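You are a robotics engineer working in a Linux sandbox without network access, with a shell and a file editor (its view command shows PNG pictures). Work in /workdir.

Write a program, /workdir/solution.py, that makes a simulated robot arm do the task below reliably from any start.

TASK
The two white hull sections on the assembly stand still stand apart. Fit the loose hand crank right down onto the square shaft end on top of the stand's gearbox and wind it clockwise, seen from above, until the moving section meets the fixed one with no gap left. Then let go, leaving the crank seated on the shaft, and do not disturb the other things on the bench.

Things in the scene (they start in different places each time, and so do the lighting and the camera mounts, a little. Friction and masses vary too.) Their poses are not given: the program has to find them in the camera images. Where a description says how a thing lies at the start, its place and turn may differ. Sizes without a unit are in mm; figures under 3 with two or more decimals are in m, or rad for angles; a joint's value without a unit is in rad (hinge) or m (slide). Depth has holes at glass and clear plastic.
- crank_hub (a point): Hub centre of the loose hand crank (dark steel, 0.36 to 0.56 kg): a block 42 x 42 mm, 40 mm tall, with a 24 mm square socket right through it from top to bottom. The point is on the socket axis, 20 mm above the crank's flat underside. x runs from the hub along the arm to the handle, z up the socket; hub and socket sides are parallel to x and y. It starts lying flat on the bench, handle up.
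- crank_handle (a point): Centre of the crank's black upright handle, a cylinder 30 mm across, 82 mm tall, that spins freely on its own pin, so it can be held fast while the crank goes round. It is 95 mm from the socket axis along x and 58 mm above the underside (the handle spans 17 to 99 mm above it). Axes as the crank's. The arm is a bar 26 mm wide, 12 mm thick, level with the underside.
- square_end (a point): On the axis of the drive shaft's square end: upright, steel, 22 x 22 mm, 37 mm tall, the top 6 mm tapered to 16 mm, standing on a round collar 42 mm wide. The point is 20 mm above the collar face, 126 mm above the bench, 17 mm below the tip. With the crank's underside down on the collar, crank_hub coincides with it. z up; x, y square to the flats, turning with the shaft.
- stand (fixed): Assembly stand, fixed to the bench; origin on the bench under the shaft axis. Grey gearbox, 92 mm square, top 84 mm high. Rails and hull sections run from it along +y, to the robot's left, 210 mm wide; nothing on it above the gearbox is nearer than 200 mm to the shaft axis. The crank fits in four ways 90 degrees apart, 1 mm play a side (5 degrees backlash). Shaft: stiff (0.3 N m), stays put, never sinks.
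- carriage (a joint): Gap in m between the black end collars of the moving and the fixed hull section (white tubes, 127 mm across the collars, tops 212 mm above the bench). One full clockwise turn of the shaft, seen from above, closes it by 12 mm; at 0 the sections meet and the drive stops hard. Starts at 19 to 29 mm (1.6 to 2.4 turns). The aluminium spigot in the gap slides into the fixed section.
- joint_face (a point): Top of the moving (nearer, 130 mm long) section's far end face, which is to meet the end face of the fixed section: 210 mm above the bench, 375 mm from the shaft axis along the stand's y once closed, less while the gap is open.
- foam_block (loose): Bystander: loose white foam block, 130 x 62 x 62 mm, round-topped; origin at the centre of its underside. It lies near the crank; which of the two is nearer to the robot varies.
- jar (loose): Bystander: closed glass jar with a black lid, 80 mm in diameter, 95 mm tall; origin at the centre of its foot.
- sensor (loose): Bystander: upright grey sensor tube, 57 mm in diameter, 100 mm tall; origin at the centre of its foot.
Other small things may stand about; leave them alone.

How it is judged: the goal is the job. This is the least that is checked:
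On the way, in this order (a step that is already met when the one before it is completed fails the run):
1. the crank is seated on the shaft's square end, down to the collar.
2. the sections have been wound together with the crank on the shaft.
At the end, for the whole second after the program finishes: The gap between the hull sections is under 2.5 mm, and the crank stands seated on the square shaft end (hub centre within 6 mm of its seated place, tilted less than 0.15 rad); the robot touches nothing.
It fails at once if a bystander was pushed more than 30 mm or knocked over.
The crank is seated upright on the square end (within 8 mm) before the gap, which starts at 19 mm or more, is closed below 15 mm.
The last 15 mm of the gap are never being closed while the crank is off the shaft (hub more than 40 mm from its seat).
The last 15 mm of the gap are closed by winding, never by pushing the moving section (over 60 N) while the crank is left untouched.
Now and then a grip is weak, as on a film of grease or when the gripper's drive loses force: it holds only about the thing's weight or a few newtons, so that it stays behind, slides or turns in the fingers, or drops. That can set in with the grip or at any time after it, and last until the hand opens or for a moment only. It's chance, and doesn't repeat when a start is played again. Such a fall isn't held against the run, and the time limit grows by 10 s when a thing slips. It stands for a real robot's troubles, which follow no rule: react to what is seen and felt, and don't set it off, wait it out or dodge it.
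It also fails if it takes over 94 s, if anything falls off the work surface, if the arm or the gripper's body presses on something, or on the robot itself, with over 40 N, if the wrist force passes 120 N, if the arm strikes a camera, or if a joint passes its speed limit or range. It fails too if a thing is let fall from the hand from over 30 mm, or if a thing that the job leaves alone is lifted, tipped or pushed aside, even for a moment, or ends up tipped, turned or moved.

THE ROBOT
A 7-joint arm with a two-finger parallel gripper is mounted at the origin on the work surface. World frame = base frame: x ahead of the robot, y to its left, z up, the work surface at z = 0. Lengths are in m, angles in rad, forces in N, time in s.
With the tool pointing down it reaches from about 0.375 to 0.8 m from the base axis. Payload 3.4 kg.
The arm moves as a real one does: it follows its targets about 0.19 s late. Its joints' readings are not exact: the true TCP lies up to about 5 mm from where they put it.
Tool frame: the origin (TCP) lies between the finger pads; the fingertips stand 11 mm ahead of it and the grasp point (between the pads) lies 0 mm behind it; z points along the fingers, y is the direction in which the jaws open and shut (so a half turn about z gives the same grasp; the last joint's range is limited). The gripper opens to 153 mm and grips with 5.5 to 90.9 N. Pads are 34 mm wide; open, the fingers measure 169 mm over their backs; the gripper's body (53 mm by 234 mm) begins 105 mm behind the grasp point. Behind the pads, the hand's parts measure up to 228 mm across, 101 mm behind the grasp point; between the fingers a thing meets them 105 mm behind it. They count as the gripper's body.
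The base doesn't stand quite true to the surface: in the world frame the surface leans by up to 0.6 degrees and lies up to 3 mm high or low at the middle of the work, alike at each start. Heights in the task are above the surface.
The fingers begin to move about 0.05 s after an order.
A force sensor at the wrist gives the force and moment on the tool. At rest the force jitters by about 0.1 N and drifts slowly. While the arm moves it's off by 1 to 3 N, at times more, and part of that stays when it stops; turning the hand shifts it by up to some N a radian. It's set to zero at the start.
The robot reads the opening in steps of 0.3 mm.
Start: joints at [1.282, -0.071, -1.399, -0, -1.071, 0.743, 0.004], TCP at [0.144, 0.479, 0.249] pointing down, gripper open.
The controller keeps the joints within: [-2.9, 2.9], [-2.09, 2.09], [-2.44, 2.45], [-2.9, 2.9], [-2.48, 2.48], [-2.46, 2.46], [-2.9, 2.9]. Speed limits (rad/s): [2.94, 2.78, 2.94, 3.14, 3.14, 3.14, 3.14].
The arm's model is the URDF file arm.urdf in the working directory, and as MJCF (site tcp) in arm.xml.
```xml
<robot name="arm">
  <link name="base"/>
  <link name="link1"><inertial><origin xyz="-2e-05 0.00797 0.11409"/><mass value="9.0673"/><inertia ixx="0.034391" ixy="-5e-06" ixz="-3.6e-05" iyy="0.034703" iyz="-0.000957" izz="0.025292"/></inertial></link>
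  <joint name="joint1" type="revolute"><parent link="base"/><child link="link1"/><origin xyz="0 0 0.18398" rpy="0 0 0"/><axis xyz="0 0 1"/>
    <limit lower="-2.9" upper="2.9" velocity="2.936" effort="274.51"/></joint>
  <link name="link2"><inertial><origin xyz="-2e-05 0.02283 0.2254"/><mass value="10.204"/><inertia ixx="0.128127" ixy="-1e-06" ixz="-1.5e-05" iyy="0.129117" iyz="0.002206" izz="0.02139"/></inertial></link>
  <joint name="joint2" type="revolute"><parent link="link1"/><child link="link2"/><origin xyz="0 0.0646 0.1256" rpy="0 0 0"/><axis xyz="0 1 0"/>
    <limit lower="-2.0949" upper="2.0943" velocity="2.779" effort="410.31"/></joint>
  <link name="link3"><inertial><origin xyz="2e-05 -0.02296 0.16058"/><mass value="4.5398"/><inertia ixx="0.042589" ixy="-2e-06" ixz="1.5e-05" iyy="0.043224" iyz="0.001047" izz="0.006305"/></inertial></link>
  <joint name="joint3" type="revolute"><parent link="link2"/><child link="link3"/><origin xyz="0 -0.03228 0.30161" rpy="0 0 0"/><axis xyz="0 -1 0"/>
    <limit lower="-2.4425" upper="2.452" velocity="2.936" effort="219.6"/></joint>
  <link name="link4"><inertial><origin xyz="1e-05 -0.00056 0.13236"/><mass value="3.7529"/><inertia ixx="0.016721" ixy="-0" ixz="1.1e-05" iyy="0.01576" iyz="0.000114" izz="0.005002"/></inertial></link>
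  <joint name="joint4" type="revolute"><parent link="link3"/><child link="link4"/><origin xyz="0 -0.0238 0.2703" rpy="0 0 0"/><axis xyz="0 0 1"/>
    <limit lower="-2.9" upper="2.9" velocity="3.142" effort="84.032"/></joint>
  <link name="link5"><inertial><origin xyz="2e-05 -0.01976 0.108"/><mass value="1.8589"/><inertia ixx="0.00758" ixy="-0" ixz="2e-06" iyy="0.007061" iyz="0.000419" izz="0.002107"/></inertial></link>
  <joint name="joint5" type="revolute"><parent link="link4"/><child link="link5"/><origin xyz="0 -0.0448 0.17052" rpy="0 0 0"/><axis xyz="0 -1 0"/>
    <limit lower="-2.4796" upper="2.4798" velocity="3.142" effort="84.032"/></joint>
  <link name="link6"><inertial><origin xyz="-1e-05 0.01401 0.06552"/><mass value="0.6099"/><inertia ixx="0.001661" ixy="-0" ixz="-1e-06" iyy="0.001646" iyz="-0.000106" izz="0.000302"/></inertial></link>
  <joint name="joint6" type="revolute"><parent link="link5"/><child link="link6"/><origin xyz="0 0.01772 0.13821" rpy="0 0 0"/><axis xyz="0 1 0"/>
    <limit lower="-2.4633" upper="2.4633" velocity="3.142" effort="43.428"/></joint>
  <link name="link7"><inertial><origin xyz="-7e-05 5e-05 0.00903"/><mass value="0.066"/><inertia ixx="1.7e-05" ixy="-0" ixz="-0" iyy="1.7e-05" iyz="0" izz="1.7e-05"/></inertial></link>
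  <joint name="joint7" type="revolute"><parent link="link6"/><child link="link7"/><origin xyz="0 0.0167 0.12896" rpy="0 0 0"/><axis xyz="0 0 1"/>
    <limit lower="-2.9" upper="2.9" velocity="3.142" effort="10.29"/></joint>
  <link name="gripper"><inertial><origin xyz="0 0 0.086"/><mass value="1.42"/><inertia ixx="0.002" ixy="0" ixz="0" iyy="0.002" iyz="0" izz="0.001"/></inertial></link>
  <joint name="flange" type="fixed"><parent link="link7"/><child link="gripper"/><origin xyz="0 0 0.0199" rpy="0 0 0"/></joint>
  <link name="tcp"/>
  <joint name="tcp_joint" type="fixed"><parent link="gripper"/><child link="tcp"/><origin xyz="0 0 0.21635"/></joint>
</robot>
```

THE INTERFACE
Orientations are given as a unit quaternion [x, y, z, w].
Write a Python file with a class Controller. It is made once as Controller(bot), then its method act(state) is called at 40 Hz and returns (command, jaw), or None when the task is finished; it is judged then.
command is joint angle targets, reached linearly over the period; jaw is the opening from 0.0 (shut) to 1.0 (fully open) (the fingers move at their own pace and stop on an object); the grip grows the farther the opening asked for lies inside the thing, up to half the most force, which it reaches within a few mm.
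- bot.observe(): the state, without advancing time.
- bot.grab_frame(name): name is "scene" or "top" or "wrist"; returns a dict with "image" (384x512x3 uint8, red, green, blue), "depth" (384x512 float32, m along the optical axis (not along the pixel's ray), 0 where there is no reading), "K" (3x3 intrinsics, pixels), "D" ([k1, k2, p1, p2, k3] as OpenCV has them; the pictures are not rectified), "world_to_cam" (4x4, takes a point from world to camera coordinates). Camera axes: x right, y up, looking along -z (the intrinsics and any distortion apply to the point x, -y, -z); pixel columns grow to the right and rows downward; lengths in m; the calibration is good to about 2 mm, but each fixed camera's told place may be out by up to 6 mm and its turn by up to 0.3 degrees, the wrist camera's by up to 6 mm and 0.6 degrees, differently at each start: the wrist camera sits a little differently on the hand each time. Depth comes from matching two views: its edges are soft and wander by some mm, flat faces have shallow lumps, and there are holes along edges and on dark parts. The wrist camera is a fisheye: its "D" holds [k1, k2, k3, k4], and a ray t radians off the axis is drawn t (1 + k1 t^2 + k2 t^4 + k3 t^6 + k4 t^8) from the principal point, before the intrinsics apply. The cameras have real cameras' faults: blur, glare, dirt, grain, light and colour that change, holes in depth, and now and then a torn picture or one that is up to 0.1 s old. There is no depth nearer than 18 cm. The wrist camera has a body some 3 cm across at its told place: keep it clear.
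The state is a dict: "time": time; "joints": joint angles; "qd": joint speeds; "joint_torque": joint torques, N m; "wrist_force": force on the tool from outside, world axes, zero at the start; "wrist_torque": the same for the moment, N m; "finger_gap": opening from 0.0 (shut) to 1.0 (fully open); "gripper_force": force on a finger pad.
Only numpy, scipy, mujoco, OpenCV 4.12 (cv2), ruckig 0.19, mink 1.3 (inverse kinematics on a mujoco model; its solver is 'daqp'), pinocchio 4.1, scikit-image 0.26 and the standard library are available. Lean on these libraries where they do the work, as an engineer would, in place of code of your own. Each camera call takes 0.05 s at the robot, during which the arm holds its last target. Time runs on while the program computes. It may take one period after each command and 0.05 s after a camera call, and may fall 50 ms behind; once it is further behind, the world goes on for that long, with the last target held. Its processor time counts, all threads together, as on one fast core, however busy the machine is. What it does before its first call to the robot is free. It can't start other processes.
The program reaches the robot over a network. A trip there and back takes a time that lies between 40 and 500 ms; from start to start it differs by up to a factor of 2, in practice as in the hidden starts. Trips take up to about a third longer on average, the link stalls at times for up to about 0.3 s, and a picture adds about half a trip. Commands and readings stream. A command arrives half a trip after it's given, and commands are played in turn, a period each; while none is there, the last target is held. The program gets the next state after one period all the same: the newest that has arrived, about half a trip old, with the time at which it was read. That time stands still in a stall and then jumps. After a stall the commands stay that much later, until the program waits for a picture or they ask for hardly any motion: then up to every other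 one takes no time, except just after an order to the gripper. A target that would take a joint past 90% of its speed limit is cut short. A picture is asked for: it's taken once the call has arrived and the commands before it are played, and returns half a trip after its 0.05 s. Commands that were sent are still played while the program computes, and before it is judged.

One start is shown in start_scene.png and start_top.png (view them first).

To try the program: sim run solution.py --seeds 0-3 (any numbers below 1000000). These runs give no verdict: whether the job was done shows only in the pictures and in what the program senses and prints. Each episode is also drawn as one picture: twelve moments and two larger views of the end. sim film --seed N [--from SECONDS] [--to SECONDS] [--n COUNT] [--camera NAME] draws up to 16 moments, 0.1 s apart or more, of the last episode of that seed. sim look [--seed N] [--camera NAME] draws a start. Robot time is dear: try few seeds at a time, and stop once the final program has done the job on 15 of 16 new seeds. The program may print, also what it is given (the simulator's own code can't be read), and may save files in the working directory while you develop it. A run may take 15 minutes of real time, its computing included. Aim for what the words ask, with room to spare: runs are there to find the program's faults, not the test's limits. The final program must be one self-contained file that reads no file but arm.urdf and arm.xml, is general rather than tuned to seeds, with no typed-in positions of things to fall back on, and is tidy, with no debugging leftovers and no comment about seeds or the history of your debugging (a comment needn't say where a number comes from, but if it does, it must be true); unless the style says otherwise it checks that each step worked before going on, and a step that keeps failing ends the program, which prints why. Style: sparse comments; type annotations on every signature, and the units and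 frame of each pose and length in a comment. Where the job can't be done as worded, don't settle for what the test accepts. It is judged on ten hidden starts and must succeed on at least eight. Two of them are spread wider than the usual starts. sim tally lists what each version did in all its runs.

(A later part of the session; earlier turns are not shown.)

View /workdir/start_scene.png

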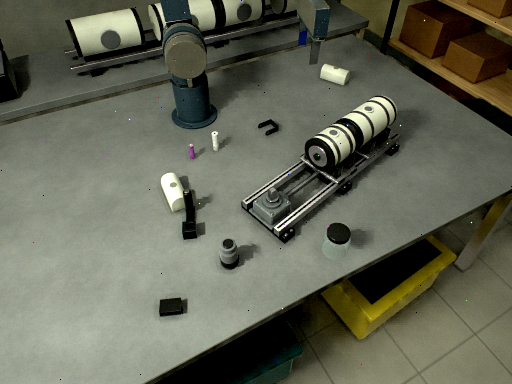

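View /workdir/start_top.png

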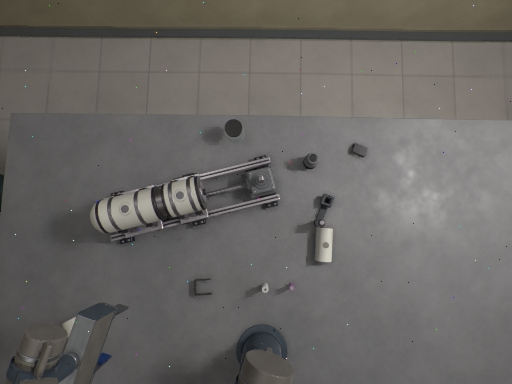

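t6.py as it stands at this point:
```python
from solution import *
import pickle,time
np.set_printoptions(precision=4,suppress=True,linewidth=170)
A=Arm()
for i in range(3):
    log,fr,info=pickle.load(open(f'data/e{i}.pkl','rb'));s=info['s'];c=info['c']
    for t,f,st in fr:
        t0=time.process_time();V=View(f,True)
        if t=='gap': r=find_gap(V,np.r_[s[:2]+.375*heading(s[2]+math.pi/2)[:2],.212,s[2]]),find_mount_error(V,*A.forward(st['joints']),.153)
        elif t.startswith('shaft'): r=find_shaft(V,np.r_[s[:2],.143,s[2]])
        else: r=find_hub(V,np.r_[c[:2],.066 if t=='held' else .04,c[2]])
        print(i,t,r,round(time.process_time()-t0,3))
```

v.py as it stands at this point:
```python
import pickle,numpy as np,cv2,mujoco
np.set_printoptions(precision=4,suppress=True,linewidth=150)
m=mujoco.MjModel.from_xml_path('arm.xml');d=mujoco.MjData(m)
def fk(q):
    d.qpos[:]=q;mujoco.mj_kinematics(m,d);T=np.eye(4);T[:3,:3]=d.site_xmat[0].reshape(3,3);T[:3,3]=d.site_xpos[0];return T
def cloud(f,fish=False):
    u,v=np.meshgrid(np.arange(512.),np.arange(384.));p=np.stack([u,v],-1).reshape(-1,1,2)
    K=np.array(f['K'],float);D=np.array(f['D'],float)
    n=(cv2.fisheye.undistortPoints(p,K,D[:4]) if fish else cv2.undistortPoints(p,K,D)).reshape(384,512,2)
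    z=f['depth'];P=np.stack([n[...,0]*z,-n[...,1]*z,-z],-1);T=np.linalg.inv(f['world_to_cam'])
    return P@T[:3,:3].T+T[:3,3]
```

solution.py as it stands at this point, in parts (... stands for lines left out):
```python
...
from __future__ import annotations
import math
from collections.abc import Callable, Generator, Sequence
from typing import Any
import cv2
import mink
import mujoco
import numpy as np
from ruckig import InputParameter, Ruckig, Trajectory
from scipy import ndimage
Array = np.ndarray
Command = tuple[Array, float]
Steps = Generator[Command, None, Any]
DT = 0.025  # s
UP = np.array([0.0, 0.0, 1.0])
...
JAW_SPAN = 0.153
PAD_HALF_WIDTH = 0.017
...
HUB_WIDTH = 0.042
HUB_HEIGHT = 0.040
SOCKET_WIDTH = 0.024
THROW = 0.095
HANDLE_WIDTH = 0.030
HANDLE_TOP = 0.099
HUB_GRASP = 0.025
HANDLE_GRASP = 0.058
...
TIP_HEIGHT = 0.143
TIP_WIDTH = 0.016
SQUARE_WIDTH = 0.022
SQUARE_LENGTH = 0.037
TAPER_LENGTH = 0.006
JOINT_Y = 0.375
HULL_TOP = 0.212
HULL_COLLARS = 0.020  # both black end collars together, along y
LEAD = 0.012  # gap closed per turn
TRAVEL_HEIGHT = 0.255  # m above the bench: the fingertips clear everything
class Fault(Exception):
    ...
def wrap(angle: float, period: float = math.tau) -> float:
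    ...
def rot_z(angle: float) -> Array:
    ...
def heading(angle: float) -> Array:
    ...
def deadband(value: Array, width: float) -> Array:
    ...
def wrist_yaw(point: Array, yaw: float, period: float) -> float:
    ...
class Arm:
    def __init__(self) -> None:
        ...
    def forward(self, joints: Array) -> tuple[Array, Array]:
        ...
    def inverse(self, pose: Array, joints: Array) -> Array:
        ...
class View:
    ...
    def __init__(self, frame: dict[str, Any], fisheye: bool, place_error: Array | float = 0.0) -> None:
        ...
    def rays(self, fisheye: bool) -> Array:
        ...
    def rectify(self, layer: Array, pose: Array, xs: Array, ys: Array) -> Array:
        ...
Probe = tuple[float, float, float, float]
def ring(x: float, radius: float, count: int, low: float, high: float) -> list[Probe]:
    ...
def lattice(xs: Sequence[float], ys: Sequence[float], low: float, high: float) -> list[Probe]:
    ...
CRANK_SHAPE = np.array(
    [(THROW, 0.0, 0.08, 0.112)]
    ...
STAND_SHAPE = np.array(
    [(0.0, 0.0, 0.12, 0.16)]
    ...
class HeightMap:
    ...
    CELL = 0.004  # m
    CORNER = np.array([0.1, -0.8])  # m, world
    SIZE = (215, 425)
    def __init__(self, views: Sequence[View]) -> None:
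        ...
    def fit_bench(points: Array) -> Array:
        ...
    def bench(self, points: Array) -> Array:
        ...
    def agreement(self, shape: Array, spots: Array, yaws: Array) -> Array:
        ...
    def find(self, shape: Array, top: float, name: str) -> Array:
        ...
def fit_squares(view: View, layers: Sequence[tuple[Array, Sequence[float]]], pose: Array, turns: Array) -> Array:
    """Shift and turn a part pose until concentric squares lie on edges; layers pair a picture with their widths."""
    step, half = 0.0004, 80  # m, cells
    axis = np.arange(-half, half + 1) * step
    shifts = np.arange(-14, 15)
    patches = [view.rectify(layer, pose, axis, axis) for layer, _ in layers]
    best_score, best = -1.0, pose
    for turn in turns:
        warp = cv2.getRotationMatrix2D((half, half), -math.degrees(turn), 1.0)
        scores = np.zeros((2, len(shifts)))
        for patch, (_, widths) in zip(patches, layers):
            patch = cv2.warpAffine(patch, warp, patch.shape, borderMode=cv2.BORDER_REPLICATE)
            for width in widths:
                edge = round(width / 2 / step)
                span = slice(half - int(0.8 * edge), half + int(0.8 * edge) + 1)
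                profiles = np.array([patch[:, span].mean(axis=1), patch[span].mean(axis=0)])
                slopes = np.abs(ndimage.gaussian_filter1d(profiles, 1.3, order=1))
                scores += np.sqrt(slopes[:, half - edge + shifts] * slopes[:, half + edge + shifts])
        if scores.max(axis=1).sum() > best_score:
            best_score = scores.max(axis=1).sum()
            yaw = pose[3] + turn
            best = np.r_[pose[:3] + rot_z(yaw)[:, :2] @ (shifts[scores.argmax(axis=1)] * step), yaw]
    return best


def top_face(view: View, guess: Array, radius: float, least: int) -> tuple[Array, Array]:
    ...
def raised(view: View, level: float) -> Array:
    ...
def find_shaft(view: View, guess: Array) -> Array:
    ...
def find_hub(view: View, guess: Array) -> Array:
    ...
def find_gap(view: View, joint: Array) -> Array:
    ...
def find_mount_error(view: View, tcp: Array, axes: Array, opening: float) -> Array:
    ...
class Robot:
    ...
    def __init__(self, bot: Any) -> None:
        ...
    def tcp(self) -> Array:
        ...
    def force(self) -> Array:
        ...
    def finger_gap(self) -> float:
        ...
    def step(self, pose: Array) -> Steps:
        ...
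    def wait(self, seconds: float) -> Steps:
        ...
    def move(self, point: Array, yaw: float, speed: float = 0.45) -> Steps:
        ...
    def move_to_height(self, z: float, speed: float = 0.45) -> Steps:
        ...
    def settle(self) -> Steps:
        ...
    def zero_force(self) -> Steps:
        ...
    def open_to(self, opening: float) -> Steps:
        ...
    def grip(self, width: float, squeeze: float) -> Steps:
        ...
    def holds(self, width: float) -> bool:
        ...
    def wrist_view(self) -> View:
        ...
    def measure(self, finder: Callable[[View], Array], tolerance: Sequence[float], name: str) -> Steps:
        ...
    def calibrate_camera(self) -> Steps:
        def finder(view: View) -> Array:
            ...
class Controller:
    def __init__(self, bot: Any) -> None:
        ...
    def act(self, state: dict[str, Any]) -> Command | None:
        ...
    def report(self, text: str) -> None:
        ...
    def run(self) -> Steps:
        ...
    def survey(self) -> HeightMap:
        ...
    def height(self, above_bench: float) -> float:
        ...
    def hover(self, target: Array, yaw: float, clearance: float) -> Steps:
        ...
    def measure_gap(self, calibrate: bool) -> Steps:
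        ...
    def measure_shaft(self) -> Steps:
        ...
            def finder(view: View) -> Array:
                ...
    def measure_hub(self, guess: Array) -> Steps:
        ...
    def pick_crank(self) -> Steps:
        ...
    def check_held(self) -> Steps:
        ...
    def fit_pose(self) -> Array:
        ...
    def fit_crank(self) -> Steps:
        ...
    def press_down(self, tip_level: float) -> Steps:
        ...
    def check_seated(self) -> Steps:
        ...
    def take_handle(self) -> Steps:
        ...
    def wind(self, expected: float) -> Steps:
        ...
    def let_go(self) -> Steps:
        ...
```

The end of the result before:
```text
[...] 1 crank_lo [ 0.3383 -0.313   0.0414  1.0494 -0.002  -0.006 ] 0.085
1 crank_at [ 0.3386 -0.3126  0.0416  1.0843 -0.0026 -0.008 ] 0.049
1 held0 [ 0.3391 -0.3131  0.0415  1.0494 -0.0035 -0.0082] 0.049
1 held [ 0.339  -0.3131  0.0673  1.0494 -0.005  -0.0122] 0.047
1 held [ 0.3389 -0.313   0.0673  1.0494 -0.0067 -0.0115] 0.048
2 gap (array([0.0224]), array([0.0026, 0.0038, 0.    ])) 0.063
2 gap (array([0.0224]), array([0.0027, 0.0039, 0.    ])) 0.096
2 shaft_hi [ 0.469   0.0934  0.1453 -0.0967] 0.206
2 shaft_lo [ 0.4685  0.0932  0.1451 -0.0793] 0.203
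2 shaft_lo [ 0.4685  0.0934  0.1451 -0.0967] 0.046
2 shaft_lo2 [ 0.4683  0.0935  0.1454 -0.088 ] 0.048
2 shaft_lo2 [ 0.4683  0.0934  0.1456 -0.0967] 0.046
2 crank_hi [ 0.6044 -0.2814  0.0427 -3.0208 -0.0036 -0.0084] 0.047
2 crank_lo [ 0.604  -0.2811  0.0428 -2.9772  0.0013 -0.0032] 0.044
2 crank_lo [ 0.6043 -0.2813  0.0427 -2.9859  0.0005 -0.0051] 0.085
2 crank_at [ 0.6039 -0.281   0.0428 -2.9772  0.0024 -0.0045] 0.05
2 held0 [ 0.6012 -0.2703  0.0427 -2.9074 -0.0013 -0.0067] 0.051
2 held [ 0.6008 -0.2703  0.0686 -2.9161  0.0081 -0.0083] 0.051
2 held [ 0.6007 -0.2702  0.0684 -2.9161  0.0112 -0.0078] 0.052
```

```bash
cd /workdir; python - <<'E'
s=open('solution.py').read()
s=s.replace("patches = [view.rectify(layer, pose, axis, axis) for layer, _ in layers]","patches = [ndimage.gaussian_filter(view.rectify(layer, pose, axis, axis), 1.0) for layer, _ in layers]")
s=s.replace("patch.shape, borderMode","patch.shape, flags=cv2.INTER_LANCZOS4, borderMode")
s=s.replace("gaussian_filter1d(profiles, 1.3, order=1)","gaussian_filter1d(profiles, 1.0, order=1)")
open('solution.py','w').write(s)
E
python t6.py | cut -c1-100 | grep -v gap; cat solution.py dev_tail.py > dev.py; sim run dev.py --seeds 1-2
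```

```text
0 shaft_hi [ 0.6279 -0.1596  0.1472  0.0732] 0.338
0 shaft_lo [ 0.6277 -0.1594  0.1471  0.0732] 0.133
0 shaft_lo [ 0.6276 -0.1594  0.1472  0.0732] 0.128
0 shaft_lo2 [ 0.6274 -0.1595  0.1474  0.0732] 0.127
0 shaft_lo2 [ 0.6272 -0.1595  0.1474  0.0732] 0.131
0 crank_hi [ 0.5733 -0.3902  0.0447 -2.4934 -0.0034 -0.0037] 0.104
0 crank_lo [ 0.5732 -0.389   0.0448 -2.4847 -0.0023 -0.0106] 0.106
0 crank_lo [ 0.5733 -0.3891  0.0448 -2.4934 -0.0042 -0.0105] 0.099
0 crank_at [ 0.5734 -0.3891  0.0449 -2.4934 -0.0015 -0.0085] 0.096
0 held0 [ 0.5732 -0.3888  0.0449 -2.5108 -0.0009 -0.0078] 0.096
0 held [ 0.5727 -0.3886  0.0707 -2.5108 -0.0008 -0.0063] 0.101
0 held [ 0.5731 -0.3886  0.0706 -2.5108 -0.0018 -0.0014] 0.102
1 shaft_hi [ 0.509  -0.126   0.1436  0.3859] 0.437
1 shaft_lo [ 0.508  -0.1252  0.1435  0.3946] 0.171
1 shaft_lo [ 0.508  -0.1253  0.1436  0.3946] 0.128
1 shaft_lo2 [ 0.508  -0.125   0.144   0.3946] 0.129
1 shaft_lo2 [ 0.5078 -0.125   0.1439  0.3859] 0.131
1 crank_hi [ 0.3385 -0.3133  0.0413  1.0843 -0.003  -0.0002] 0.103
1 crank_lo [ 0.3385 -0.3131  0.0415  1.0581  0.0017 -0.0083] 0.106
1 crank_lo [ 0.3383 -0.313   0.0414  1.0581 -0.002  -0.006 ] 0.107
1 crank_at [ 0.3386 -0.3126  0.0416  1.0756 -0.0026 -0.008 ] 0.1
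1 held0 [ 0.3391 -0.3131  0.0415  1.0581 -0.0035 -0.0082] 0.098
1 held [ 0.339  -0.3131  0.0673  1.0581 -0.005  -0.0122] 0.098
1 held [ 0.3389 -0.313   0.0673  1.0581 -0.0067 -0.0115] 0.103
2 shaft_hi [ 0.469   0.0934  0.1453 -0.0967] 0.441
2 shaft_lo [ 0.4685  0.0931  0.1451 -0.0967] 0.131
2 shaft_lo [ 0.4685  0.0934  0.1451 -0.088 ] 0.131
2 shaft_lo2 [ 0.4683  0.0935  0.1454 -0.088 ] 0.144
2 shaft_lo2 [ 0.4683  0.0934  0.1456 -0.0967] 0.132
2 crank_hi [ 0.6044 -0.2814  0.0427 -3.0034 -0.0036 -0.0084] 0.103
2 crank_lo [ 0.604  -0.2811  0.0428 -2.9772  0.0013 -0.0032] 0.108
2 crank_lo [ 0.6043 -0.2813  0.0427 -2.9772  0.0005 -0.0051] 0.146
2 crank_at [ 0.6039 -0.281   0.0428 -2.9685  0.0024 -0.0045] 0.102
2 held0 [ 0.6012 -0.2703  0.0427 -2.8899 -0.0013 -0.0067] 0.107
2 held [ 0.6008 -0.2703  0.0686 -2.9248  0.0081 -0.0083] 0.104
2 held [ 0.6007 -0.2702  0.0684 -2.9161  0.0112 -0.0078] 0.104
seed 1: ran (50.23 s, 0.79 s of it while the program computed)
  peaks (forces smoothed over 0.04 s; joint_speed as a share of its limit): {'wrist_N': 26.44, 'joint_speed': 0.39}
  printed:
    data/run_2111401748.pkl
      2.8 s  gap 22.5 mm
      6.3 s  shaft [ 0.471   0.0895  0.1453 -3.2351]
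      9.3 s  hub [ 0.6074 -0.2845  0.0427  3.3217] tilt 0.006
     12.7 s  held [ -0.0417   0.0185  -0.2562 -26.1799] tilt 0.008 force [-0.3745 -0.1927 -4.8109] gap 0.0421
     16.3 s  held [-0.2606 -0.3407 -0.358  21.8166] tilt 0.005 force [-1.4649  0.5478 -5.1572] gap 0.0421
     21.9 s  depth 37.3 shift [ -0.0068   0.     -37.2819   0.    ]
     23.8 s  seat [-0.7378  0.8679  1.1327  8.7266] tilt 0.076
     43.3 s  stop 14.3 deg past expected, centre [ 4.2244 -1.1611 63.0347]
     46.5 s  seat [ -1.4146  -0.258    1.0448 183.2596] tilt 0.076
     48.8 s  gap -0.4 mm
seed 2: ran (50.13 s, 1.03 s of it while the program computed)
  peaks (forces smoothed over 0.04 s; joint_speed as a share of its limit): {'wrist_N': 29.73, 'joint_speed': 0.48}
  printed:
    data/run_2519982873.pkl
      2.6 s  gap 20.0 mm
      6.4 s  shaft [ 0.5125 -0.1231  0.1438 -2.749 ]
      9.9 s  hub [ 0.3372 -0.3178  0.0414  1.0618] tilt 0.009
     13.5 s  held [ 0.7248 -0.3404 -0.0923 -8.7266] tilt 0.012 force [-0.0945 -0.1324 -4.8206] gap 0.0419
     17.6 s  held [ -0.3674  -0.1428  -0.2385 -13.09  ] tilt 0.011 force [ 1.8814 -3.2162 -4.9092] gap 0.0419
     23.0 s  depth 37.1 shift [ -0.0462   0.0218 -37.0908   0.    ]
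     24.8 s  seat [-0.339  -1.4877  1.0432 17.4533] tilt 0.074
     43.6 s  stop 18.4 deg past expected, centre [ 4.6703  2.5825 63.1382]
     46.5 s  seat [  1.8331  -2.2167   1.0932 161.443 ] tilt 0.056
     48.7 s  gap -0.3 mm
seed 1 drawn, picture: /workdir/pics/film_17_1.png
seed 2 drawn, picture: /workdir/pics/film_17_2.png
2 run
```

View /workdir/pics/film_17_1.png

```bash
cd /workdir; cat > lg.py <<'E'
from v import *
import sys,math
log,fr,info=pickle.load(open(sys.argv[1],'rb'));key=sys.argv[2];n=int(sys.argv[3]);ax=info['axis']
for k,(tag,s,p,z,o) in enumerate([l for l in log if any(x in l[0] for x in key.split(','))]):
    if k%n: continue
    T=fk(s['joints'])[:3,3];F=s['wrist_force']-z;d=T-ax;a=math.atan2(d[1],d[0]);r=np.array([math.cos(a),math.sin(a),0]);t=np.array([-r[1],r[0],0])
    print(f"{tag[-28:]:28} {s['time']:6.2f} a{math.degrees(a):7.1f} r{np.hypot(*d[:2])*1e3:6.1f} z{d[2]*1e3:6.1f} cmd r{np.hypot(*(p[:2]-ax[:2]))*1e3:6.1f} z{(p[2]-ax[2])*1e3:6.1f} Fr{F@r:6.1f} Ft{F@t:6.1f}",F.round(1),s['wrist_torque'].round(2),round(s['finger_gap']*153,1),round(s['gripper_force'],1))
E
python lg.py data/run_2111401748.pkl wind 8; python lg.py data/run_2111401748.pkl press_down 8;  python lg.py data/run_2519982873.pkl wind 3 | tail -30
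```

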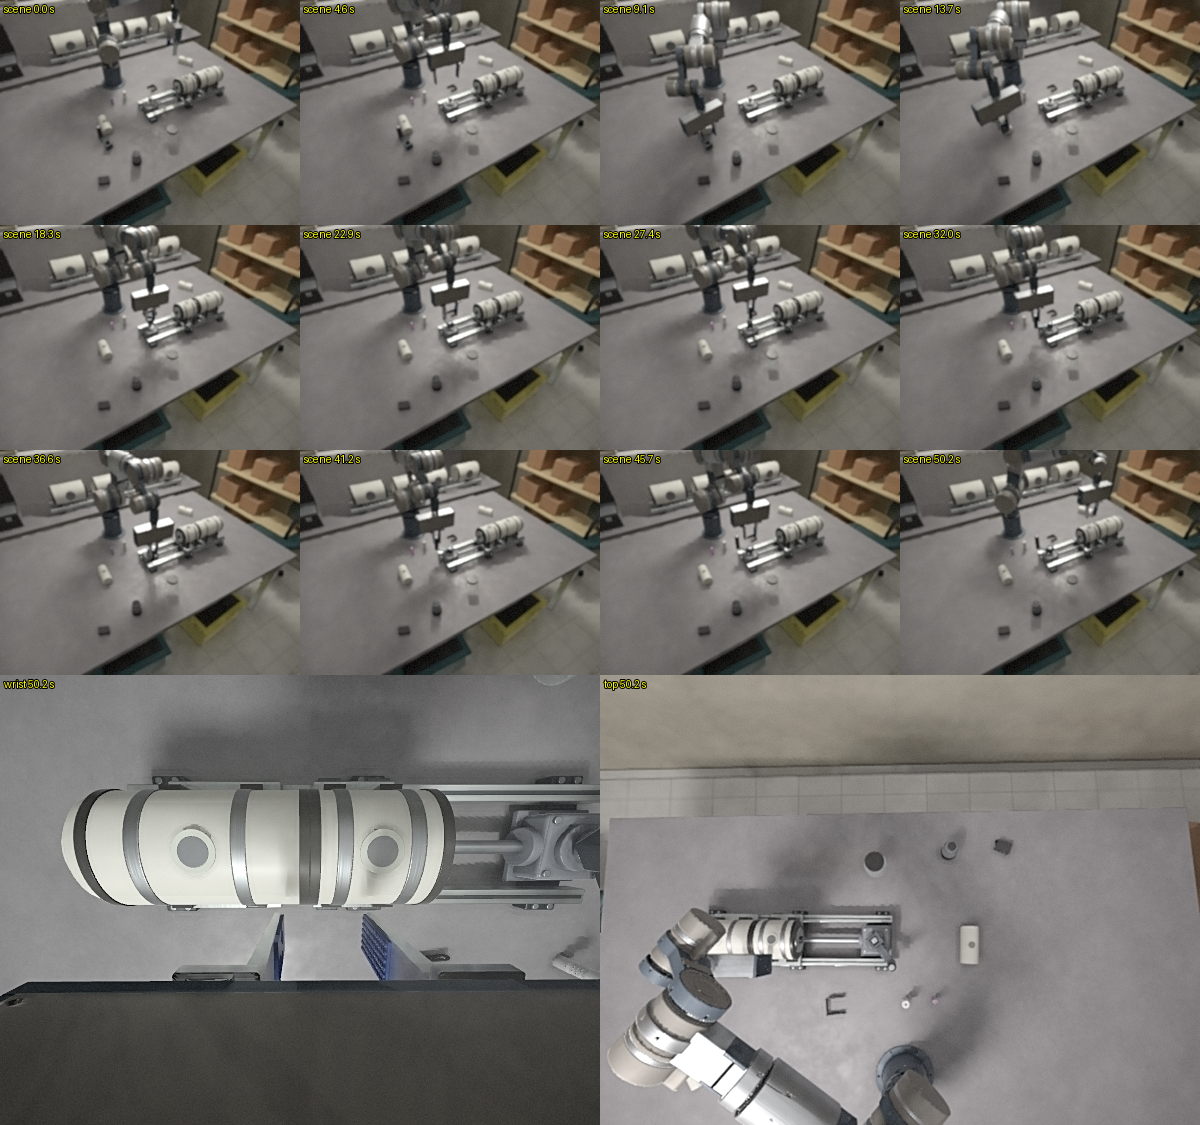

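```text
wind/step                     26.36 a  175.1 r  94.9 z  58.1 cmd r  95.0 z  58.0 Fr   0.1 Ft  -1.2 [0.  1.2 1. ] [0.33 0.04 0.03] 29.1 45.4
wind/step                     26.56 a  175.0 r  94.9 z  58.1 cmd r  95.0 z  58.0 Fr   0.3 Ft  -0.8 [-0.2  0.8  1. ] [0.28 0.03 0.04] 29.1 45.4
wind/step                     26.76 a  173.9 r  95.1 z  57.8 cmd r  95.0 z  58.0 Fr  -1.3 Ft   2.2 [ 1.1 -2.3  2.7] [-0.66 -0.29  0.04] 29.1 45.4
wind/step                     26.96 a  169.6 r  94.9 z  58.0 cmd r  95.0 z  58.0 Fr   0.2 Ft   3.5 [-0.8 -3.4  4. ] [-1.16  0.1   0.04] 29.1 45.5
wind/step                     27.16 a  161.5 r  94.9 z  58.0 cmd r  95.0 z  58.0 Fr  -0.3 Ft   3.6 [-0.9 -3.5  5.2] [-1.2   0.37  0.03] 29.1 45.5
wind/step                     27.36 a  150.6 r  95.0 z  58.1 cmd r  95.0 z  58.0 Fr   0.8 Ft   4.4 [-2.8 -3.4  5.9] [-1.18  0.57  0.02] 29.1 45.5
wind/step                     27.56 a  139.2 r  95.3 z  58.3 cmd r  95.0 z  58.1 Fr   0.0 Ft   3.7 [-2.4 -2.8  9. ] [-1.24  0.73 -0.  ] 29.1 45.5
wind/step                     27.76 a  127.9 r  95.5 z  58.7 cmd r  95.0 z  58.3 Fr   1.4 Ft   5.0 [-4.8 -2.  12.1] [-1.37  0.95 -0.03] 29.4 45.6
wind/step                     27.96 a  116.5 r  95.6 z  59.1 cmd r  95.0 z  58.5 Fr   1.7 Ft   4.8 [-5.  -0.6 17.4] [-1.62  1.27 -0.08] 29.4 45.8
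wind/step                     28.16 a  105.3 r  95.9 z  59.6 cmd r  95.0 z  58.8 Fr  -0.7 Ft   4.9 [-4.5 -2.  19.7] [-2.86  1.32 -0.09] 29.4 46.1
wind/step                     28.36 a   93.9 r  96.2 z  59.9 cmd r  95.0 z  59.0 Fr  -2.5 Ft   3.1 [-2.9 -2.7 19.4] [-2.35  1.53 -0.06] 29.7 46.0
wind/step                     28.56 a   82.4 r  96.6 z  60.3 cmd r  95.0 z  59.4 Fr  -0.2 Ft   3.1 [-3.1  0.2 19.4] [-1.08  1.45 -0.01] 29.7 45.6
wind/step                     28.76 a   71.1 r  97.2 z  60.5 cmd r  95.0 z  59.7 Fr   1.4 Ft   3.5 [-2.9  2.4 18. ] [-0.46  1.32  0.01] 29.7 45.4
wind/step                     28.96 a   59.8 r  97.8 z  60.7 cmd r  95.0 z  59.9 Fr   1.6 Ft   3.3 [-2.   3.  15.5] [0.14 1.07 0.01] 29.4 45.4
wind/step                     29.16 a   48.6 r  98.4 z  60.9 cmd r  95.0 z  60.1 Fr   3.7 Ft   4.0 [-0.6  5.4 12.7] [0.67 0.66 0.01] 29.4 45.3
wind/step                     29.36 a   37.4 r  98.9 z  61.2 cmd r  95.1 z  60.3 Fr   5.7 Ft   3.3 [ 2.5  6.1 11.6] [ 1.08  0.21 -0.01] 29.4 45.3
wind/step                     29.56 a   26.3 r  99.3 z  61.4 cmd r  95.2 z  60.4 Fr   6.9 Ft   3.0 [ 4.9  5.7 10.3] [ 1.28 -0.23 -0.01] 29.4 45.2
wind/step                     29.76 a   15.2 r  99.6 z  61.6 cmd r  95.4 z  60.5 Fr   5.9 Ft   3.9 [ 4.7  5.4 10. ] [ 1.26 -0.73 -0.01] 29.4 45.3
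wind/step                     29.96 a    4.2 r  99.9 z  61.8 cmd r  95.5 z  60.6 Fr   7.9 Ft   3.7 [7.6 4.3 8.9] [ 1.12 -1.04 -0.  ] 29.4 45.3
wind/step                     30.16 a   -6.7 r 100.0 z  62.0 cmd r  95.6 z  60.7 Fr   6.4 Ft   3.0 [6.8 2.3 9.3] [ 0.89 -1.38  0.  ] 29.4 45.2
wind/step                     30.36 a  -17.7 r  99.8 z  62.3 cmd r  95.7 z  60.8 Fr   9.4 Ft   3.9 [10.1  0.9  9.5] [ 0.55 -1.72  0.01] 29.4 45.2
wind/step                     30.56 a  -28.8 r  99.6 z  62.6 cmd r  95.8 z  61.0 Fr   9.5 Ft   3.9 [10.2 -1.2 10. ] [ 0.09 -1.94  0.02] 29.4 45.2
wind/step                     30.76 a  -39.9 r  99.2 z  62.8 cmd r  95.9 z  61.1 Fr   8.8 Ft   2.1 [ 8.1 -4.1  9.8] [-0.43 -2.03  0.03] 29.4 45.3
wind/step                     30.96 a  -51.1 r  98.7 z  63.1 cmd r  95.9 z  61.2 Fr  11.7 Ft   3.4 [10.  -7.   9.7] [-1.06 -1.99  0.05] 29.4 45.3
wind/step                     31.16 a  -62.5 r  98.1 z  63.2 cmd r  95.9 z  61.3 Fr  12.0 Ft   2.3 [ 7.6 -9.6 10.6] [-1.7  -1.76  0.06] 29.4 45.3
wind/step                     31.36 a  -74.0 r  97.4 z  63.3 cmd r  95.9 z  61.5 Fr  12.6 Ft   2.9 [  6.3 -11.3  13. ] [-2.2  -1.36  0.08] 29.4 45.3
wind/step                     31.56 a  -85.5 r  96.6 z  63.3 cmd r  95.9 z  61.7 Fr  12.7 Ft   3.3 [  4.3 -12.4  13.4] [-2.48 -0.77  0.09] 29.4 45.3
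wind/step                     31.76 a  -97.4 r  95.8 z  63.2 cmd r  95.7 z  61.8 Fr   8.6 Ft   3.0 [ 1.9 -8.9 12.7] [-1.33 -0.31  0.08] 29.4 45.3
wind/step                     31.96 a -109.2 r  94.9 z  63.1 cmd r  95.3 z  62.0 Fr   7.2 Ft   2.3 [-0.2 -7.5 10.9] [-1.22 -0.03  0.08] 29.4 45.3
wind/step                     32.16 a -121.0 r  94.0 z  63.1 cmd r  94.9 z  62.1 Fr   6.3 Ft   3.3 [-0.5 -7.1  9.6] [-1.01  0.15  0.08] 29.4 45.3
wind/step                     32.36 a -132.9 r  93.1 z  63.0 cmd r  94.5 z  62.2 Fr   5.1 Ft   2.2 [-1.8 -5.2  9.5] [-0.81  0.17  0.07] 29.4 45.3
wind/step                     32.56 a -144.8 r  92.3 z  62.9 cmd r  94.0 z  62.3 Fr   3.3 Ft   3.4 [-0.7 -4.7  6.8] [-0.66  0.11  0.06] 29.4 45.3
wind/step                     32.76 a -156.7 r  91.6 z  62.8 cmd r  93.4 z  62.3 Fr   3.1 Ft   2.5 [-1.9 -3.5  6.6] [-0.6   0.04  0.07] 29.4 45.2
wind/step                     32.96 a -168.7 r  91.1 z  62.7 cmd r  93.0 z  62.3 Fr  -0.4 Ft   3.0 [ 0.9 -2.9  4.3] [-0.54 -0.44  0.06] 29.4 45.2
wind/step                     33.16 a  179.4 r  91.1 z  62.5 cmd r  92.5 z  62.3 Fr  -5.1 Ft   2.6 [ 5.1 -2.7  2.4] [-0.71 -1.58  0.05] 29.4 45.2
wind/step                     33.36 a  167.6 r  91.1 z  62.4 cmd r  92.0 z  62.3 Fr  -5.7 Ft   3.7 [ 4.7 -4.8  0.8] [-1.08 -1.42  0.07] 29.4 45.3
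wind/step                     33.56 a  155.9 r  91.3 z  62.3 cmd r  91.7 z  62.3 Fr  -3.4 Ft   2.4 [ 2.1 -3.6  1.1] [-1.27 -0.96  0.08] 29.4 45.3
wind/step                     33.76 a  144.5 r  91.7 z  62.2 cmd r  91.6 z  62.3 Fr  -3.6 Ft   3.4 [ 0.9 -4.8  2.1] [-1.23 -0.41  0.08] 29.4 45.3
wind/step                     33.96 a  133.1 r  92.1 z  62.2 cmd r  91.7 z  62.3 Fr  -0.7 Ft   4.1 [-2.5 -3.4  4.3] [-0.65  0.46  0.05] 29.4 45.3
wind/step                     34.16 a  121.5 r  92.8 z  62.1 cmd r  92.0 z  62.4 Fr   2.4 Ft   4.2 [-4.9 -0.1  5.1] [-0.12  0.9   0.04] 29.4 45.3
wind/step                     34.36 a  109.8 r  93.5 z  62.1 cmd r  92.4 z  62.4 Fr   2.4 Ft   4.1 [-4.6  0.9  6. ] [0.35 1.08 0.02] 29.4 45.3
wind/step                     34.56 a   98.3 r  94.3 z  62.1 cmd r  92.9 z  62.4 Fr   3.2 Ft   3.2 [-3.6  2.7  5.4] [0.46 1.08 0.02] 29.4 45.3
wind/step                     34.76 a   86.1 r  95.1 z  62.2 cmd r  93.6 z  62.4 Fr   3.9 Ft   4.5 [-4.3  4.2  4.7] [ 1.38  0.98 -0.01] 29.4 45.3
wind/step                     34.96 a   74.5 r  95.9 z  62.2 cmd r  94.3 z  62.4 Fr   5.1 Ft   3.9 [-2.3  6.   4.7] [ 1.63  0.7  -0.02] 29.4 45.2
wind/step                     35.16 a   63.0 r  96.7 z  62.3 cmd r  95.0 z  62.4 Fr   4.0 Ft   3.2 [-1.   5.   3.9] [ 1.68  0.41 -0.01] 29.4 45.2
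wind/step                     35.36 a   51.6 r  97.4 z  62.4 cmd r  95.8 z  62.4 Fr   6.2 Ft   4.4 [0.4 7.6 2.9] [ 1.61  0.17 -0.02] 29.4 45.2
wind/step                     35.56 a   40.4 r  98.1 z  62.4 cmd r  96.5 z  62.5 Fr   5.8 Ft   2.9 [2.5 6.  4.2] [ 1.52 -0.04 -0.01] 29.4 45.2
wind/step                     35.76 a   29.2 r  98.6 z  62.5 cmd r  97.1 z  62.5 Fr   4.9 Ft   3.3 [2.6 5.3 4. ] [ 1.4  -0.2  -0.01] 29.4 45.2
wind/step                     35.96 a   18.1 r  99.0 z  62.6 cmd r  97.6 z  62.5 Fr   3.8 Ft   3.6 [2.5 4.7 6.2] [ 1.29 -0.37 -0.  ] 29.4 45.2
wind/step                     36.16 a    7.1 r  99.4 z  62.7 cmd r  98.0 z  62.5 Fr   2.9 Ft   4.3 [2.3 4.7 3.3] [ 1.11 -0.25  0.  ] 29.4 45.2
wind/step                     36.36 a   -4.3 r  99.6 z  62.8 cmd r  98.3 z  62.5 Fr   4.7 Ft   2.2 [4.8 1.9 5.1] [ 1.04 -0.73  0.  ] 29.4 45.2
wind/step                     36.56 a  -15.3 r  99.6 z  62.9 cmd r  98.4 z  62.5 Fr   4.0 Ft   3.7 [4.8 2.5 4.6] [ 0.87 -0.82  0.01] 29.4 45.2
wind/step                     36.76 a  -26.3 r  99.5 z  63.0 cmd r  98.4 z  62.6 Fr   4.0 Ft   3.3 [5.1 1.2 5.9] [ 0.69 -0.87  0.01] 29.4 45.3
wind/step                     36.96 a  -37.4 r  99.3 z  63.1 cmd r  98.2 z  62.6 Fr   3.2 Ft   3.1 [4.4 0.5 7. ] [ 0.5  -0.92  0.03] 29.4 45.3
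wind/step                     37.16 a  -48.4 r  98.9 z  63.2 cmd r  98.0 z  62.6 Fr   3.8 Ft   3.5 [ 5.2 -0.5  6. ] [ 0.26 -0.96  0.04] 29.4 45.3
wind/step                     37.36 a  -59.5 r  98.5 z  63.3 cmd r  97.6 z  62.7 Fr   3.4 Ft   3.6 [ 4.9 -1.1  6.6] [-0.03 -0.94  0.04] 29.4 45.3
wind/step                     37.56 a  -70.6 r  97.8 z  63.4 cmd r  97.2 z  62.7 Fr   3.0 Ft   3.6 [ 4.4 -1.6  4.4] [-0.27 -0.85  0.05] 29.4 45.3
wind/step                     37.76 a  -80.8 r  97.2 z  63.3 cmd r  96.8 z  62.7 Fr   4.7 Ft   3.6 [ 4.3 -4.   5.1] [-0.41 -0.68  0.06] 29.4 45.3
wind/step                     37.96 a  -89.1 r  96.6 z  63.3 cmd r  96.5 z  62.8 Fr   3.5 Ft   2.4 [ 2.4 -3.4  6.4] [-0.39 -0.53  0.06] 29.4 45.3
wind/step                     38.16 a  -95.8 r  96.2 z  63.3 cmd r  96.2 z  62.8 Fr  -0.6 Ft   2.4 [2.5 0.3 5.1] [ 0.59 -0.61  0.03] 29.4 45.3
wind/step                     38.36 a -100.9 r  95.8 z  63.3 cmd r  96.1 z  62.8 Fr   0.6 Ft   3.8 [ 3.6 -1.3  5.9] [ 0.38 -0.59  0.04] 29.4 45.3
wind/step                     38.56 a -104.5 r  95.5 z  63.2 cmd r  95.9 z  62.9 Fr  -1.1 Ft   3.5 [3.7 0.2 5.5] [ 0.51 -0.66  0.04] 29.4 45.3
wind/step                     38.76 a -106.8 r  95.3 z  63.2 cmd r  95.8 z  62.9 Fr  -0.2 Ft   3.3 [ 3.2 -0.8  6. ] [ 0.42 -0.66  0.03] 29.4 45.3
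wind/step                     38.96 a -108.8 r  95.2 z  63.2 cmd r  95.7 z  62.9 Fr  -0.4 Ft   2.9 [ 2.9 -0.6  4.9] [ 0.37 -0.66  0.04] 29.4 45.3
wind/step                     39.16 a -111.2 r  95.0 z  63.2 cmd r  95.5 z  62.9 Fr  -2.4 Ft   2.6 [3.3 1.3 5.5] [ 0.87 -0.9   0.03] 29.4 45.3
wind/step                     39.36 a -113.4 r  94.9 z  63.2 cmd r  95.4 z  63.0 Fr  -3.0 Ft   2.8 [3.7 1.6 4.6] [ 0.9  -0.98  0.04] 29.4 45.3
wind/step                     39.56 a -115.7 r  94.7 z  63.1 cmd r  95.2 z  63.0 Fr  -3.6 Ft   3.2 [4.4 1.8 5.1] [ 1.15 -1.17  0.01] 29.4 45.3
wind/step                     39.76 a -117.8 r  94.5 z  63.1 cmd r  94.9 z  63.0 Fr  -4.0 Ft   3.1 [4.6 2.1 5.3] [ 1.02 -1.15  0.02] 29.4 45.3
wind/step                     39.96 a -119.9 r  94.3 z  63.1 cmd r  94.7 z  63.0 Fr  -3.2 Ft   3.5 [4.7 1.1 4.3] [ 0.99 -1.2   0.02] 29.4 45.3
wind/step                     40.16 a -122.0 r  94.2 z  63.1 cmd r  94.5 z  63.0 Fr  -4.1 Ft   2.8 [4.6 2.  4.6] [ 0.92 -1.22  0.02] 29.4 45.3
wind/step                     40.36 a -124.1 r  94.0 z  63.1 cmd r  94.3 z  63.0 Fr  -3.2 Ft   3.4 [4.6 0.8 4.4] [ 0.87 -1.22  0.03] 29.4 45.3
wind/step                     40.56 a -126.2 r  93.8 z  63.1 cmd r  94.1 z  63.0 Fr  -3.2 Ft   3.4 [4.6 0.6 3.8] [ 0.79 -1.24  0.03] 29.4 45.3
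wind/step                     40.76 a -128.3 r  93.7 z  63.1 cmd r  93.9 z  63.0 Fr  -4.1 Ft   3.4 [5.2 1.2 4. ] [ 0.76 -1.26  0.03] 29.4 45.3
wind/step                     40.96 a -130.4 r  93.5 z  63.1 cmd r  93.7 z  63.0 Fr  -3.8 Ft   3.4 [5.  0.7 4.5] [ 0.69 -1.28  0.03] 29.4 45.3
wind/step                     41.16 a -132.5 r  93.3 z  63.1 cmd r  93.5 z  63.0 Fr  -4.2 Ft   3.4 [5.4 0.8 3.9] [ 0.63 -1.31  0.03] 29.4 45.3
wind/step                     41.36 a -134.6 r  93.1 z  63.0 cmd r  93.3 z  63.0 Fr  -4.1 Ft   3.5 [5.3 0.5 4.3] [ 0.58 -1.31  0.03] 29.4 45.3
wind/step                     41.56 a -136.7 r  93.0 z  63.0 cmd r  93.1 z  63.0 Fr  -3.5 Ft   3.6 [ 5.  -0.2  4.1] [ 0.5  -1.31  0.03] 29.4 45.3
wind/step                     41.76 a -138.8 r  92.8 z  63.0 cmd r  92.9 z  63.0 Fr  -3.4 Ft   3.2 [ 4.7 -0.2  3.6] [ 0.46 -1.3   0.04] 29.4 45.3
wind/step                     41.96 a -140.9 r  92.7 z  63.0 cmd r  92.7 z  63.0 Fr  -3.6 Ft   3.2 [ 4.8 -0.2  3.4] [ 0.4  -1.31  0.04] 29.4 45.3
wind/step                     42.16 a -143.0 r  92.5 z  63.0 cmd r  92.5 z  63.0 Fr  -3.3 Ft   3.5 [ 4.7 -0.8  3.5] [ 0.35 -1.31  0.04] 29.4 45.3
wind/step                     42.36 a -145.1 r  92.4 z  63.0 cmd r  92.3 z  63.0 Fr  -3.9 Ft   3.6 [ 5.3 -0.7  3.1] [ 0.28 -1.3   0.04] 29.4 45.3
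wind/step                     42.56 a -147.2 r  92.3 z  63.0 cmd r  92.1 z  63.0 Fr  -3.9 Ft   2.6 [ 4.7 -0.1  2.9] [ 0.23 -1.32  0.04] 29.4 45.3
wind/step                     42.76 a -149.3 r  92.1 z  62.9 cmd r  92.0 z  63.0 Fr  -3.5 Ft   3.4 [ 4.8 -1.1  3. ] [ 0.18 -1.31  0.05] 29.4 45.3
wind/step                     42.96 a -150.8 r  92.0 z  63.0 cmd r  91.8 z  63.0 Fr  -4.2 Ft   8.9 [ 8.  -5.8  1.5] [-1.07 -2.12  0.08] 29.4 45.2
wind/step                     43.16 a -151.7 r  91.9 z  63.1 cmd r  91.6 z  63.0 Fr  -3.4 Ft  16.7 [ 10.9 -13.1   0.9] [-3.   -2.81  0.13] 29.4 45.3
wind/wait                     43.36 a -152.5 r  91.8 z  63.3 cmd r  91.8 z  63.0 Fr  -1.9 Ft  24.3 [ 12.9 -20.7   0.9] [-5.   -3.23  0.19] 29.4 45.3
wind/wait                     43.56 a -152.3 r  91.9 z  63.1 cmd r  91.8 z  63.0 Fr  -2.9 Ft  13.5 [  8.9 -10.6   2. ] [-2.39 -2.4   0.12] 29.4 45.2
fit_crank/press_down/step     17.32 a  168.1 r   0.3 z  64.9 cmd r   0.3 z  64.7 Fr  -0.0 Ft   0.1 [-0.  -0.1 -0.1] [-0.03 -0.18  0.04] 42.1 45.0
fit_crank/press_down/step     17.52 a  159.5 r   0.2 z  64.9 cmd r   0.3 z  63.5 Fr  -0.2 Ft  -0.1 [ 0.2 -0.   0.2] [-0.04 -0.18  0.04] 42.1 45.0
fit_crank/press_down/step     17.73 a  156.7 r   0.2 z  64.0 cmd r   0.3 z  62.3 Fr   0.0 Ft  -0.7 [ 0.2  0.6 -0. ] [-0.04 -0.18  0.03] 42.1 45.0
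fit_crank/press_down/step     17.93 a  169.0 r   0.3 z  62.7 cmd r   0.3 z  61.1 Fr  -0.2 Ft  -0.2 [0.2 0.2 0.1] [-0.04 -0.17  0.04] 42.1 45.0
fit_crank/press_down/step     18.12 a  163.0 r   0.2 z  61.6 cmd r   0.3 z  59.9 Fr  -0.2 Ft   0.0 [ 0.2 -0.1  0.2] [-0.04 -0.18  0.04] 42.1 45.0
fit_crank/press_down/step     18.32 a  163.4 r   0.2 z  60.4 cmd r   0.3 z  58.7 Fr  -0.3 Ft   0.0 [ 0.3 -0.1  0.2] [-0.04 -0.18  0.04] 42.1 45.0
fit_crank/press_down/step     18.52 a  163.3 r   0.2 z  59.2 cmd r   0.3 z  57.5 Fr   0.2 Ft   0.1 [-0.2 -0.1  0.4] [-0.04 -0.18  0.05] 42.1 45.0
fit_crank/press_down/step     18.73 a  162.2 r   0.2 z  58.0 cmd r   0.3 z  56.3 Fr  -0.4 Ft   0.5 [ 0.2 -0.5  0.2] [-0.04 -0.18  0.04] 42.1 45.0
fit_crank/press_down/step     18.93 a  162.3 r   0.2 z  56.8 cmd r   0.3 z  55.1 Fr  -0.3 Ft   0.2 [ 0.3 -0.2  0.2] [-0.04 -0.18  0.04] 42.1 45.0
fit_crank/press_down/step     19.12 a  162.6 r   0.2 z  55.6 cmd r   0.3 z  53.9 Fr  -0.2 Ft   0.7 [-0.  -0.7 -0.3] [-0.04 -0.18  0.05] 42.1 45.0
fit_crank/press_down/step     19.32 a  161.9 r   0.2 z  54.4 cmd r   0.3 z  50.3 Fr  -0.4 Ft   0.5 [ 0.3 -0.6  0.1] [-0.04 -0.17  0.04] 42.1 45.0
fit_crank/press_down/step     19.52 a  135.4 r   0.1 z  51.7 cmd r   0.3 z  46.3 Fr  -0.6 Ft   0.3 [ 0.2 -0.6  0.1] [-0.05 -0.19  0.04] 42.1 45.0
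fit_crank/press_down/step     19.73 a  169.2 r   0.3 z  47.6 cmd r   0.3 z  42.3 Fr  -0.0 Ft   0.3 [-0.  -0.3  0.1] [-0.04 -0.22  0.05] 42.1 45.0
fit_crank/press_down/step     19.93 a  166.7 r   0.3 z  43.7 cmd r   0.3 z  38.3 Fr  -0.2 Ft   0.4 [ 0.1 -0.4 -0.3] [-0.03 -0.18  0.04] 42.1 45.0
fit_crank/press_down/step     20.12 a  164.4 r   0.3 z  39.7 cmd r   0.3 z  34.3 Fr   0.4 Ft  -0.1 [-0.3  0.2  0.2] [-0.04 -0.18  0.04] 42.1 45.0
fit_crank/press_down/step     20.32 a  162.8 r   0.2 z  35.8 cmd r   0.3 z  30.3 Fr  -0.3 Ft   0.2 [ 0.3 -0.3 -0.1] [-0.04 -0.18  0.04] 42.1 45.0
fit_crank/press_down/step     20.52 a  163.1 r   0.2 z  31.8 cmd r   0.3 z  29.2 Fr  -0.3 Ft  -0.2 [0.3 0.1 0.1] [-0.03 -0.19  0.03] 42.1 45.0
fit_crank/press_down/step     20.73 a  169.3 r   0.3 z  29.6 cmd r   0.3 z  28.0 Fr  -0.3 Ft   0.5 [ 0.1 -0.6  0.3] [-0.04 -0.18  0.04] 42.1 45.0
fit_crank/press_down/step     20.93 a  144.6 r   0.2 z  28.6 cmd r   0.3 z  26.8 Fr  -0.4 Ft   0.4 [ 0.1 -0.6  0.1] [-0.04 -0.18  0.04] 42.1 45.0
fit_crank/press_down/step     21.12 a  162.5 r   0.2 z  27.2 cmd r   0.3 z  25.6 Fr  -0.2 Ft   0.1 [ 0.1 -0.1  0.2] [-0.04 -0.18  0.04] 42.1 45.0
fit_crank/press_down/step     21.32 a  162.3 r   0.2 z  26.0 cmd r   0.3 z  24.4 Fr  -0.2 Ft   0.1 [ 0.2 -0.2 -0.1] [-0.04 -0.18  0.04] 42.1 45.0
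fit_crank/press_down/step     21.52 a  123.4 r   0.1 z  25.6 cmd r   0.3 z  23.2 Fr   0.6 Ft   2.0 [-2.  -0.6 11.1] [0.02 0.42 0.07] 42.1 45.0
own/move_to_height/move/step  21.73 a   37.3 r   0.2 z  25.5 cmd r   0.3 z  25.0 Fr  -4.8 Ft   0.4 [-4.1 -2.6 22.9] [-0.25  1.04  0.08] 42.1 45.0
wind/step                     41.84 a  -37.0 r  97.1 z  62.8 cmd r  97.6 z  63.1 Fr  -1.8 Ft   3.7 [0.8 4.  3. ] [1.07 0.16 0.  ] 29.4 45.3
wind/step                     41.92 a  -37.8 r  97.1 z  62.8 cmd r  97.6 z  63.1 Fr  -2.2 Ft   4.1 [0.8 4.6 3.8] [1.15 0.24 0.  ] 29.4 45.3
wind/step                     41.99 a  -38.5 r  97.0 z  62.8 cmd r  97.5 z  63.1 Fr  -2.8 Ft   4.0 [0.3 4.9 3.8] [1.23 0.32 0.  ] 29.4 45.3
wind/step                     42.07 a  -39.3 r  97.0 z  62.9 cmd r  97.4 z  63.1 Fr  -3.9 Ft   3.8 [-0.6  5.4  3.3] [ 1.29  0.38 -0.01] 29.4 45.3
wind/step                     42.14 a  -40.0 r  96.9 z  62.9 cmd r  97.3 z  63.1 Fr  -3.7 Ft   3.4 [-0.6  5.   2.8] [ 1.38  0.44 -0.  ] 29.4 45.3
wind/step                     42.22 a  -40.8 r  96.9 z  62.9 cmd r  97.2 z  63.1 Fr  -3.6 Ft   4.1 [-0.1  5.5  3. ] [ 1.46  0.5  -0.01] 29.4 45.3
wind/step                     42.29 a  -41.5 r  96.9 z  62.9 cmd r  97.1 z  63.1 Fr  -4.0 Ft   3.7 [-0.5  5.4  3.2] [ 1.51  0.55 -0.01] 29.4 45.3
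wind/step                     42.37 a  -42.3 r  96.8 z  62.9 cmd r  97.0 z  63.1 Fr  -3.5 Ft   3.8 [-0.   5.2  3. ] [ 1.52  0.52 -0.01] 29.4 45.3
wind/step                     42.44 a  -43.0 r  96.8 z  62.9 cmd r  96.9 z  63.1 Fr  -4.0 Ft   3.8 [-0.4  5.5  2.9] [ 1.51  0.5  -0.02] 29.4 45.3
wind/step                     42.52 a  -43.8 r  96.7 z  62.9 cmd r  96.8 z  63.1 Fr  -3.7 Ft   4.0 [0.1 5.4 2.9] [ 1.51  0.48 -0.01] 29.4 45.3
wind/step                     42.59 a  -44.5 r  96.6 z  62.9 cmd r  96.7 z  63.1 Fr  -3.7 Ft   3.8 [0.  5.4 2.8] [ 1.5   0.45 -0.01] 29.4 45.3
wind/step                     42.67 a  -45.3 r  96.6 z  62.9 cmd r  96.6 z  63.1 Fr  -3.3 Ft   3.2 [-0.   4.6  2.5] [ 1.49  0.43 -0.01] 29.4 45.3
wind/step                     42.74 a  -46.0 r  96.5 z  62.9 cmd r  96.5 z  63.1 Fr  -4.5 Ft   3.7 [-0.4  5.8  2.6] [ 1.48  0.4  -0.01] 29.4 45.3
wind/step                     42.82 a  -46.8 r  96.5 z  62.9 cmd r  96.4 z  63.1 Fr  -3.7 Ft   3.8 [0.2 5.3 2.4] [ 1.5   0.39 -0.01] 29.4 45.3
wind/step                     42.89 a  -47.5 r  96.4 z  62.9 cmd r  96.3 z  63.1 Fr  -3.3 Ft   4.1 [0.8 5.2 2.6] [ 1.48  0.36 -0.  ] 29.4 45.3
wind/step                     42.97 a  -48.2 r  96.4 z  63.0 cmd r  96.2 z  63.1 Fr  -3.6 Ft   3.4 [0.2 5.  2.4] [ 1.5   0.35 -0.01] 29.4 45.3
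wind/step                     43.04 a  -49.0 r  96.3 z  63.0 cmd r  96.1 z  63.1 Fr  -3.8 Ft   3.7 [0.3 5.3 2.5] [ 1.49  0.33 -0.  ] 29.4 45.3
wind/step                     43.12 a  -49.8 r  96.3 z  63.0 cmd r  96.0 z  63.1 Fr  -4.1 Ft   3.6 [0.1 5.5 2.8] [ 1.56  0.25 -0.01] 29.4 45.3
wind/step                     43.19 a  -50.3 r  96.3 z  63.0 cmd r  95.9 z  63.1 Fr  -5.7 Ft   9.0 [ 3.3 10.1  2.4] [ 2.79 -0.41 -0.03] 29.4 45.3
wind/step                     43.27 a  -50.5 r  96.2 z  63.1 cmd r  95.7 z  63.1 Fr  -5.9 Ft  11.3 [ 5.  11.7  1.5] [ 3.07 -0.8  -0.04] 29.4 45.3
wind/step                     43.34 a  -50.8 r  96.2 z  63.2 cmd r  95.6 z  63.1 Fr  -6.4 Ft  13.8 [ 6.6 13.7  1. ] [ 3.52 -1.26 -0.04] 29.4 45.3
wind/step                     43.42 a  -51.0 r  96.1 z  63.3 cmd r  95.4 z  63.1 Fr  -6.4 Ft  16.8 [ 9.1 15.6  0.6] [ 3.92 -1.68 -0.05] 29.4 45.3
wind/step                     43.49 a  -51.3 r  96.1 z  63.4 cmd r  95.3 z  63.1 Fr  -6.4 Ft  18.8 [10.6 16.8  0.4] [ 4.3  -2.14 -0.05] 29.4 45.3
wind/step                     43.57 a  -51.6 r  96.1 z  63.4 cmd r  95.1 z  63.1 Fr  -6.5 Ft  20.7 [12.2 18.   0.2] [ 4.66 -2.59 -0.05] 29.4 45.3
wind/wait                     43.64 a  -51.8 r  96.0 z  63.5 cmd r  95.7 z  63.1 Fr  -6.7 Ft  24.0 [14.7 20.1 -0.5] [ 5.09 -3.11 -0.05] 29.4 45.3
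wind/wait                     43.72 a  -52.1 r  96.0 z  63.6 cmd r  95.7 z  63.1 Fr  -7.1 Ft  26.2 [16.3 21.7 -0.7] [ 5.45 -3.56 -0.04] 29.4 45.3
wind/wait                     43.79 a  -52.3 r  95.9 z  63.7 cmd r  95.7 z  63.1 Fr  -6.5 Ft  28.9 [18.9 22.8 -1.6] [ 5.75 -4.06 -0.05] 29.4 45.3
wind/wait                     43.87 a  -52.5 r  95.9 z  63.8 cmd r  95.7 z  63.1 Fr  -5.8 Ft  29.6 [19.9 22.6 -2.2] [ 5.77 -4.47 -0.04] 29.4 45.3
wind/wait                     43.94 a  -52.1 r  95.8 z  63.8 cmd r  95.7 z  63.1 Fr  -2.9 Ft  19.2 [13.4 14.1 -2. ] [ 3.65 -2.74 -0.02] 29.4 45.3
wind/wait                     44.02 a  -51.7 r  95.9 z  63.6 cmd r  95.7 z  63.1 Fr  -3.4 Ft  12.9 [ 8.  10.7  0.3] [ 2.98 -1.56 -0.01] 29.4 45.3
```

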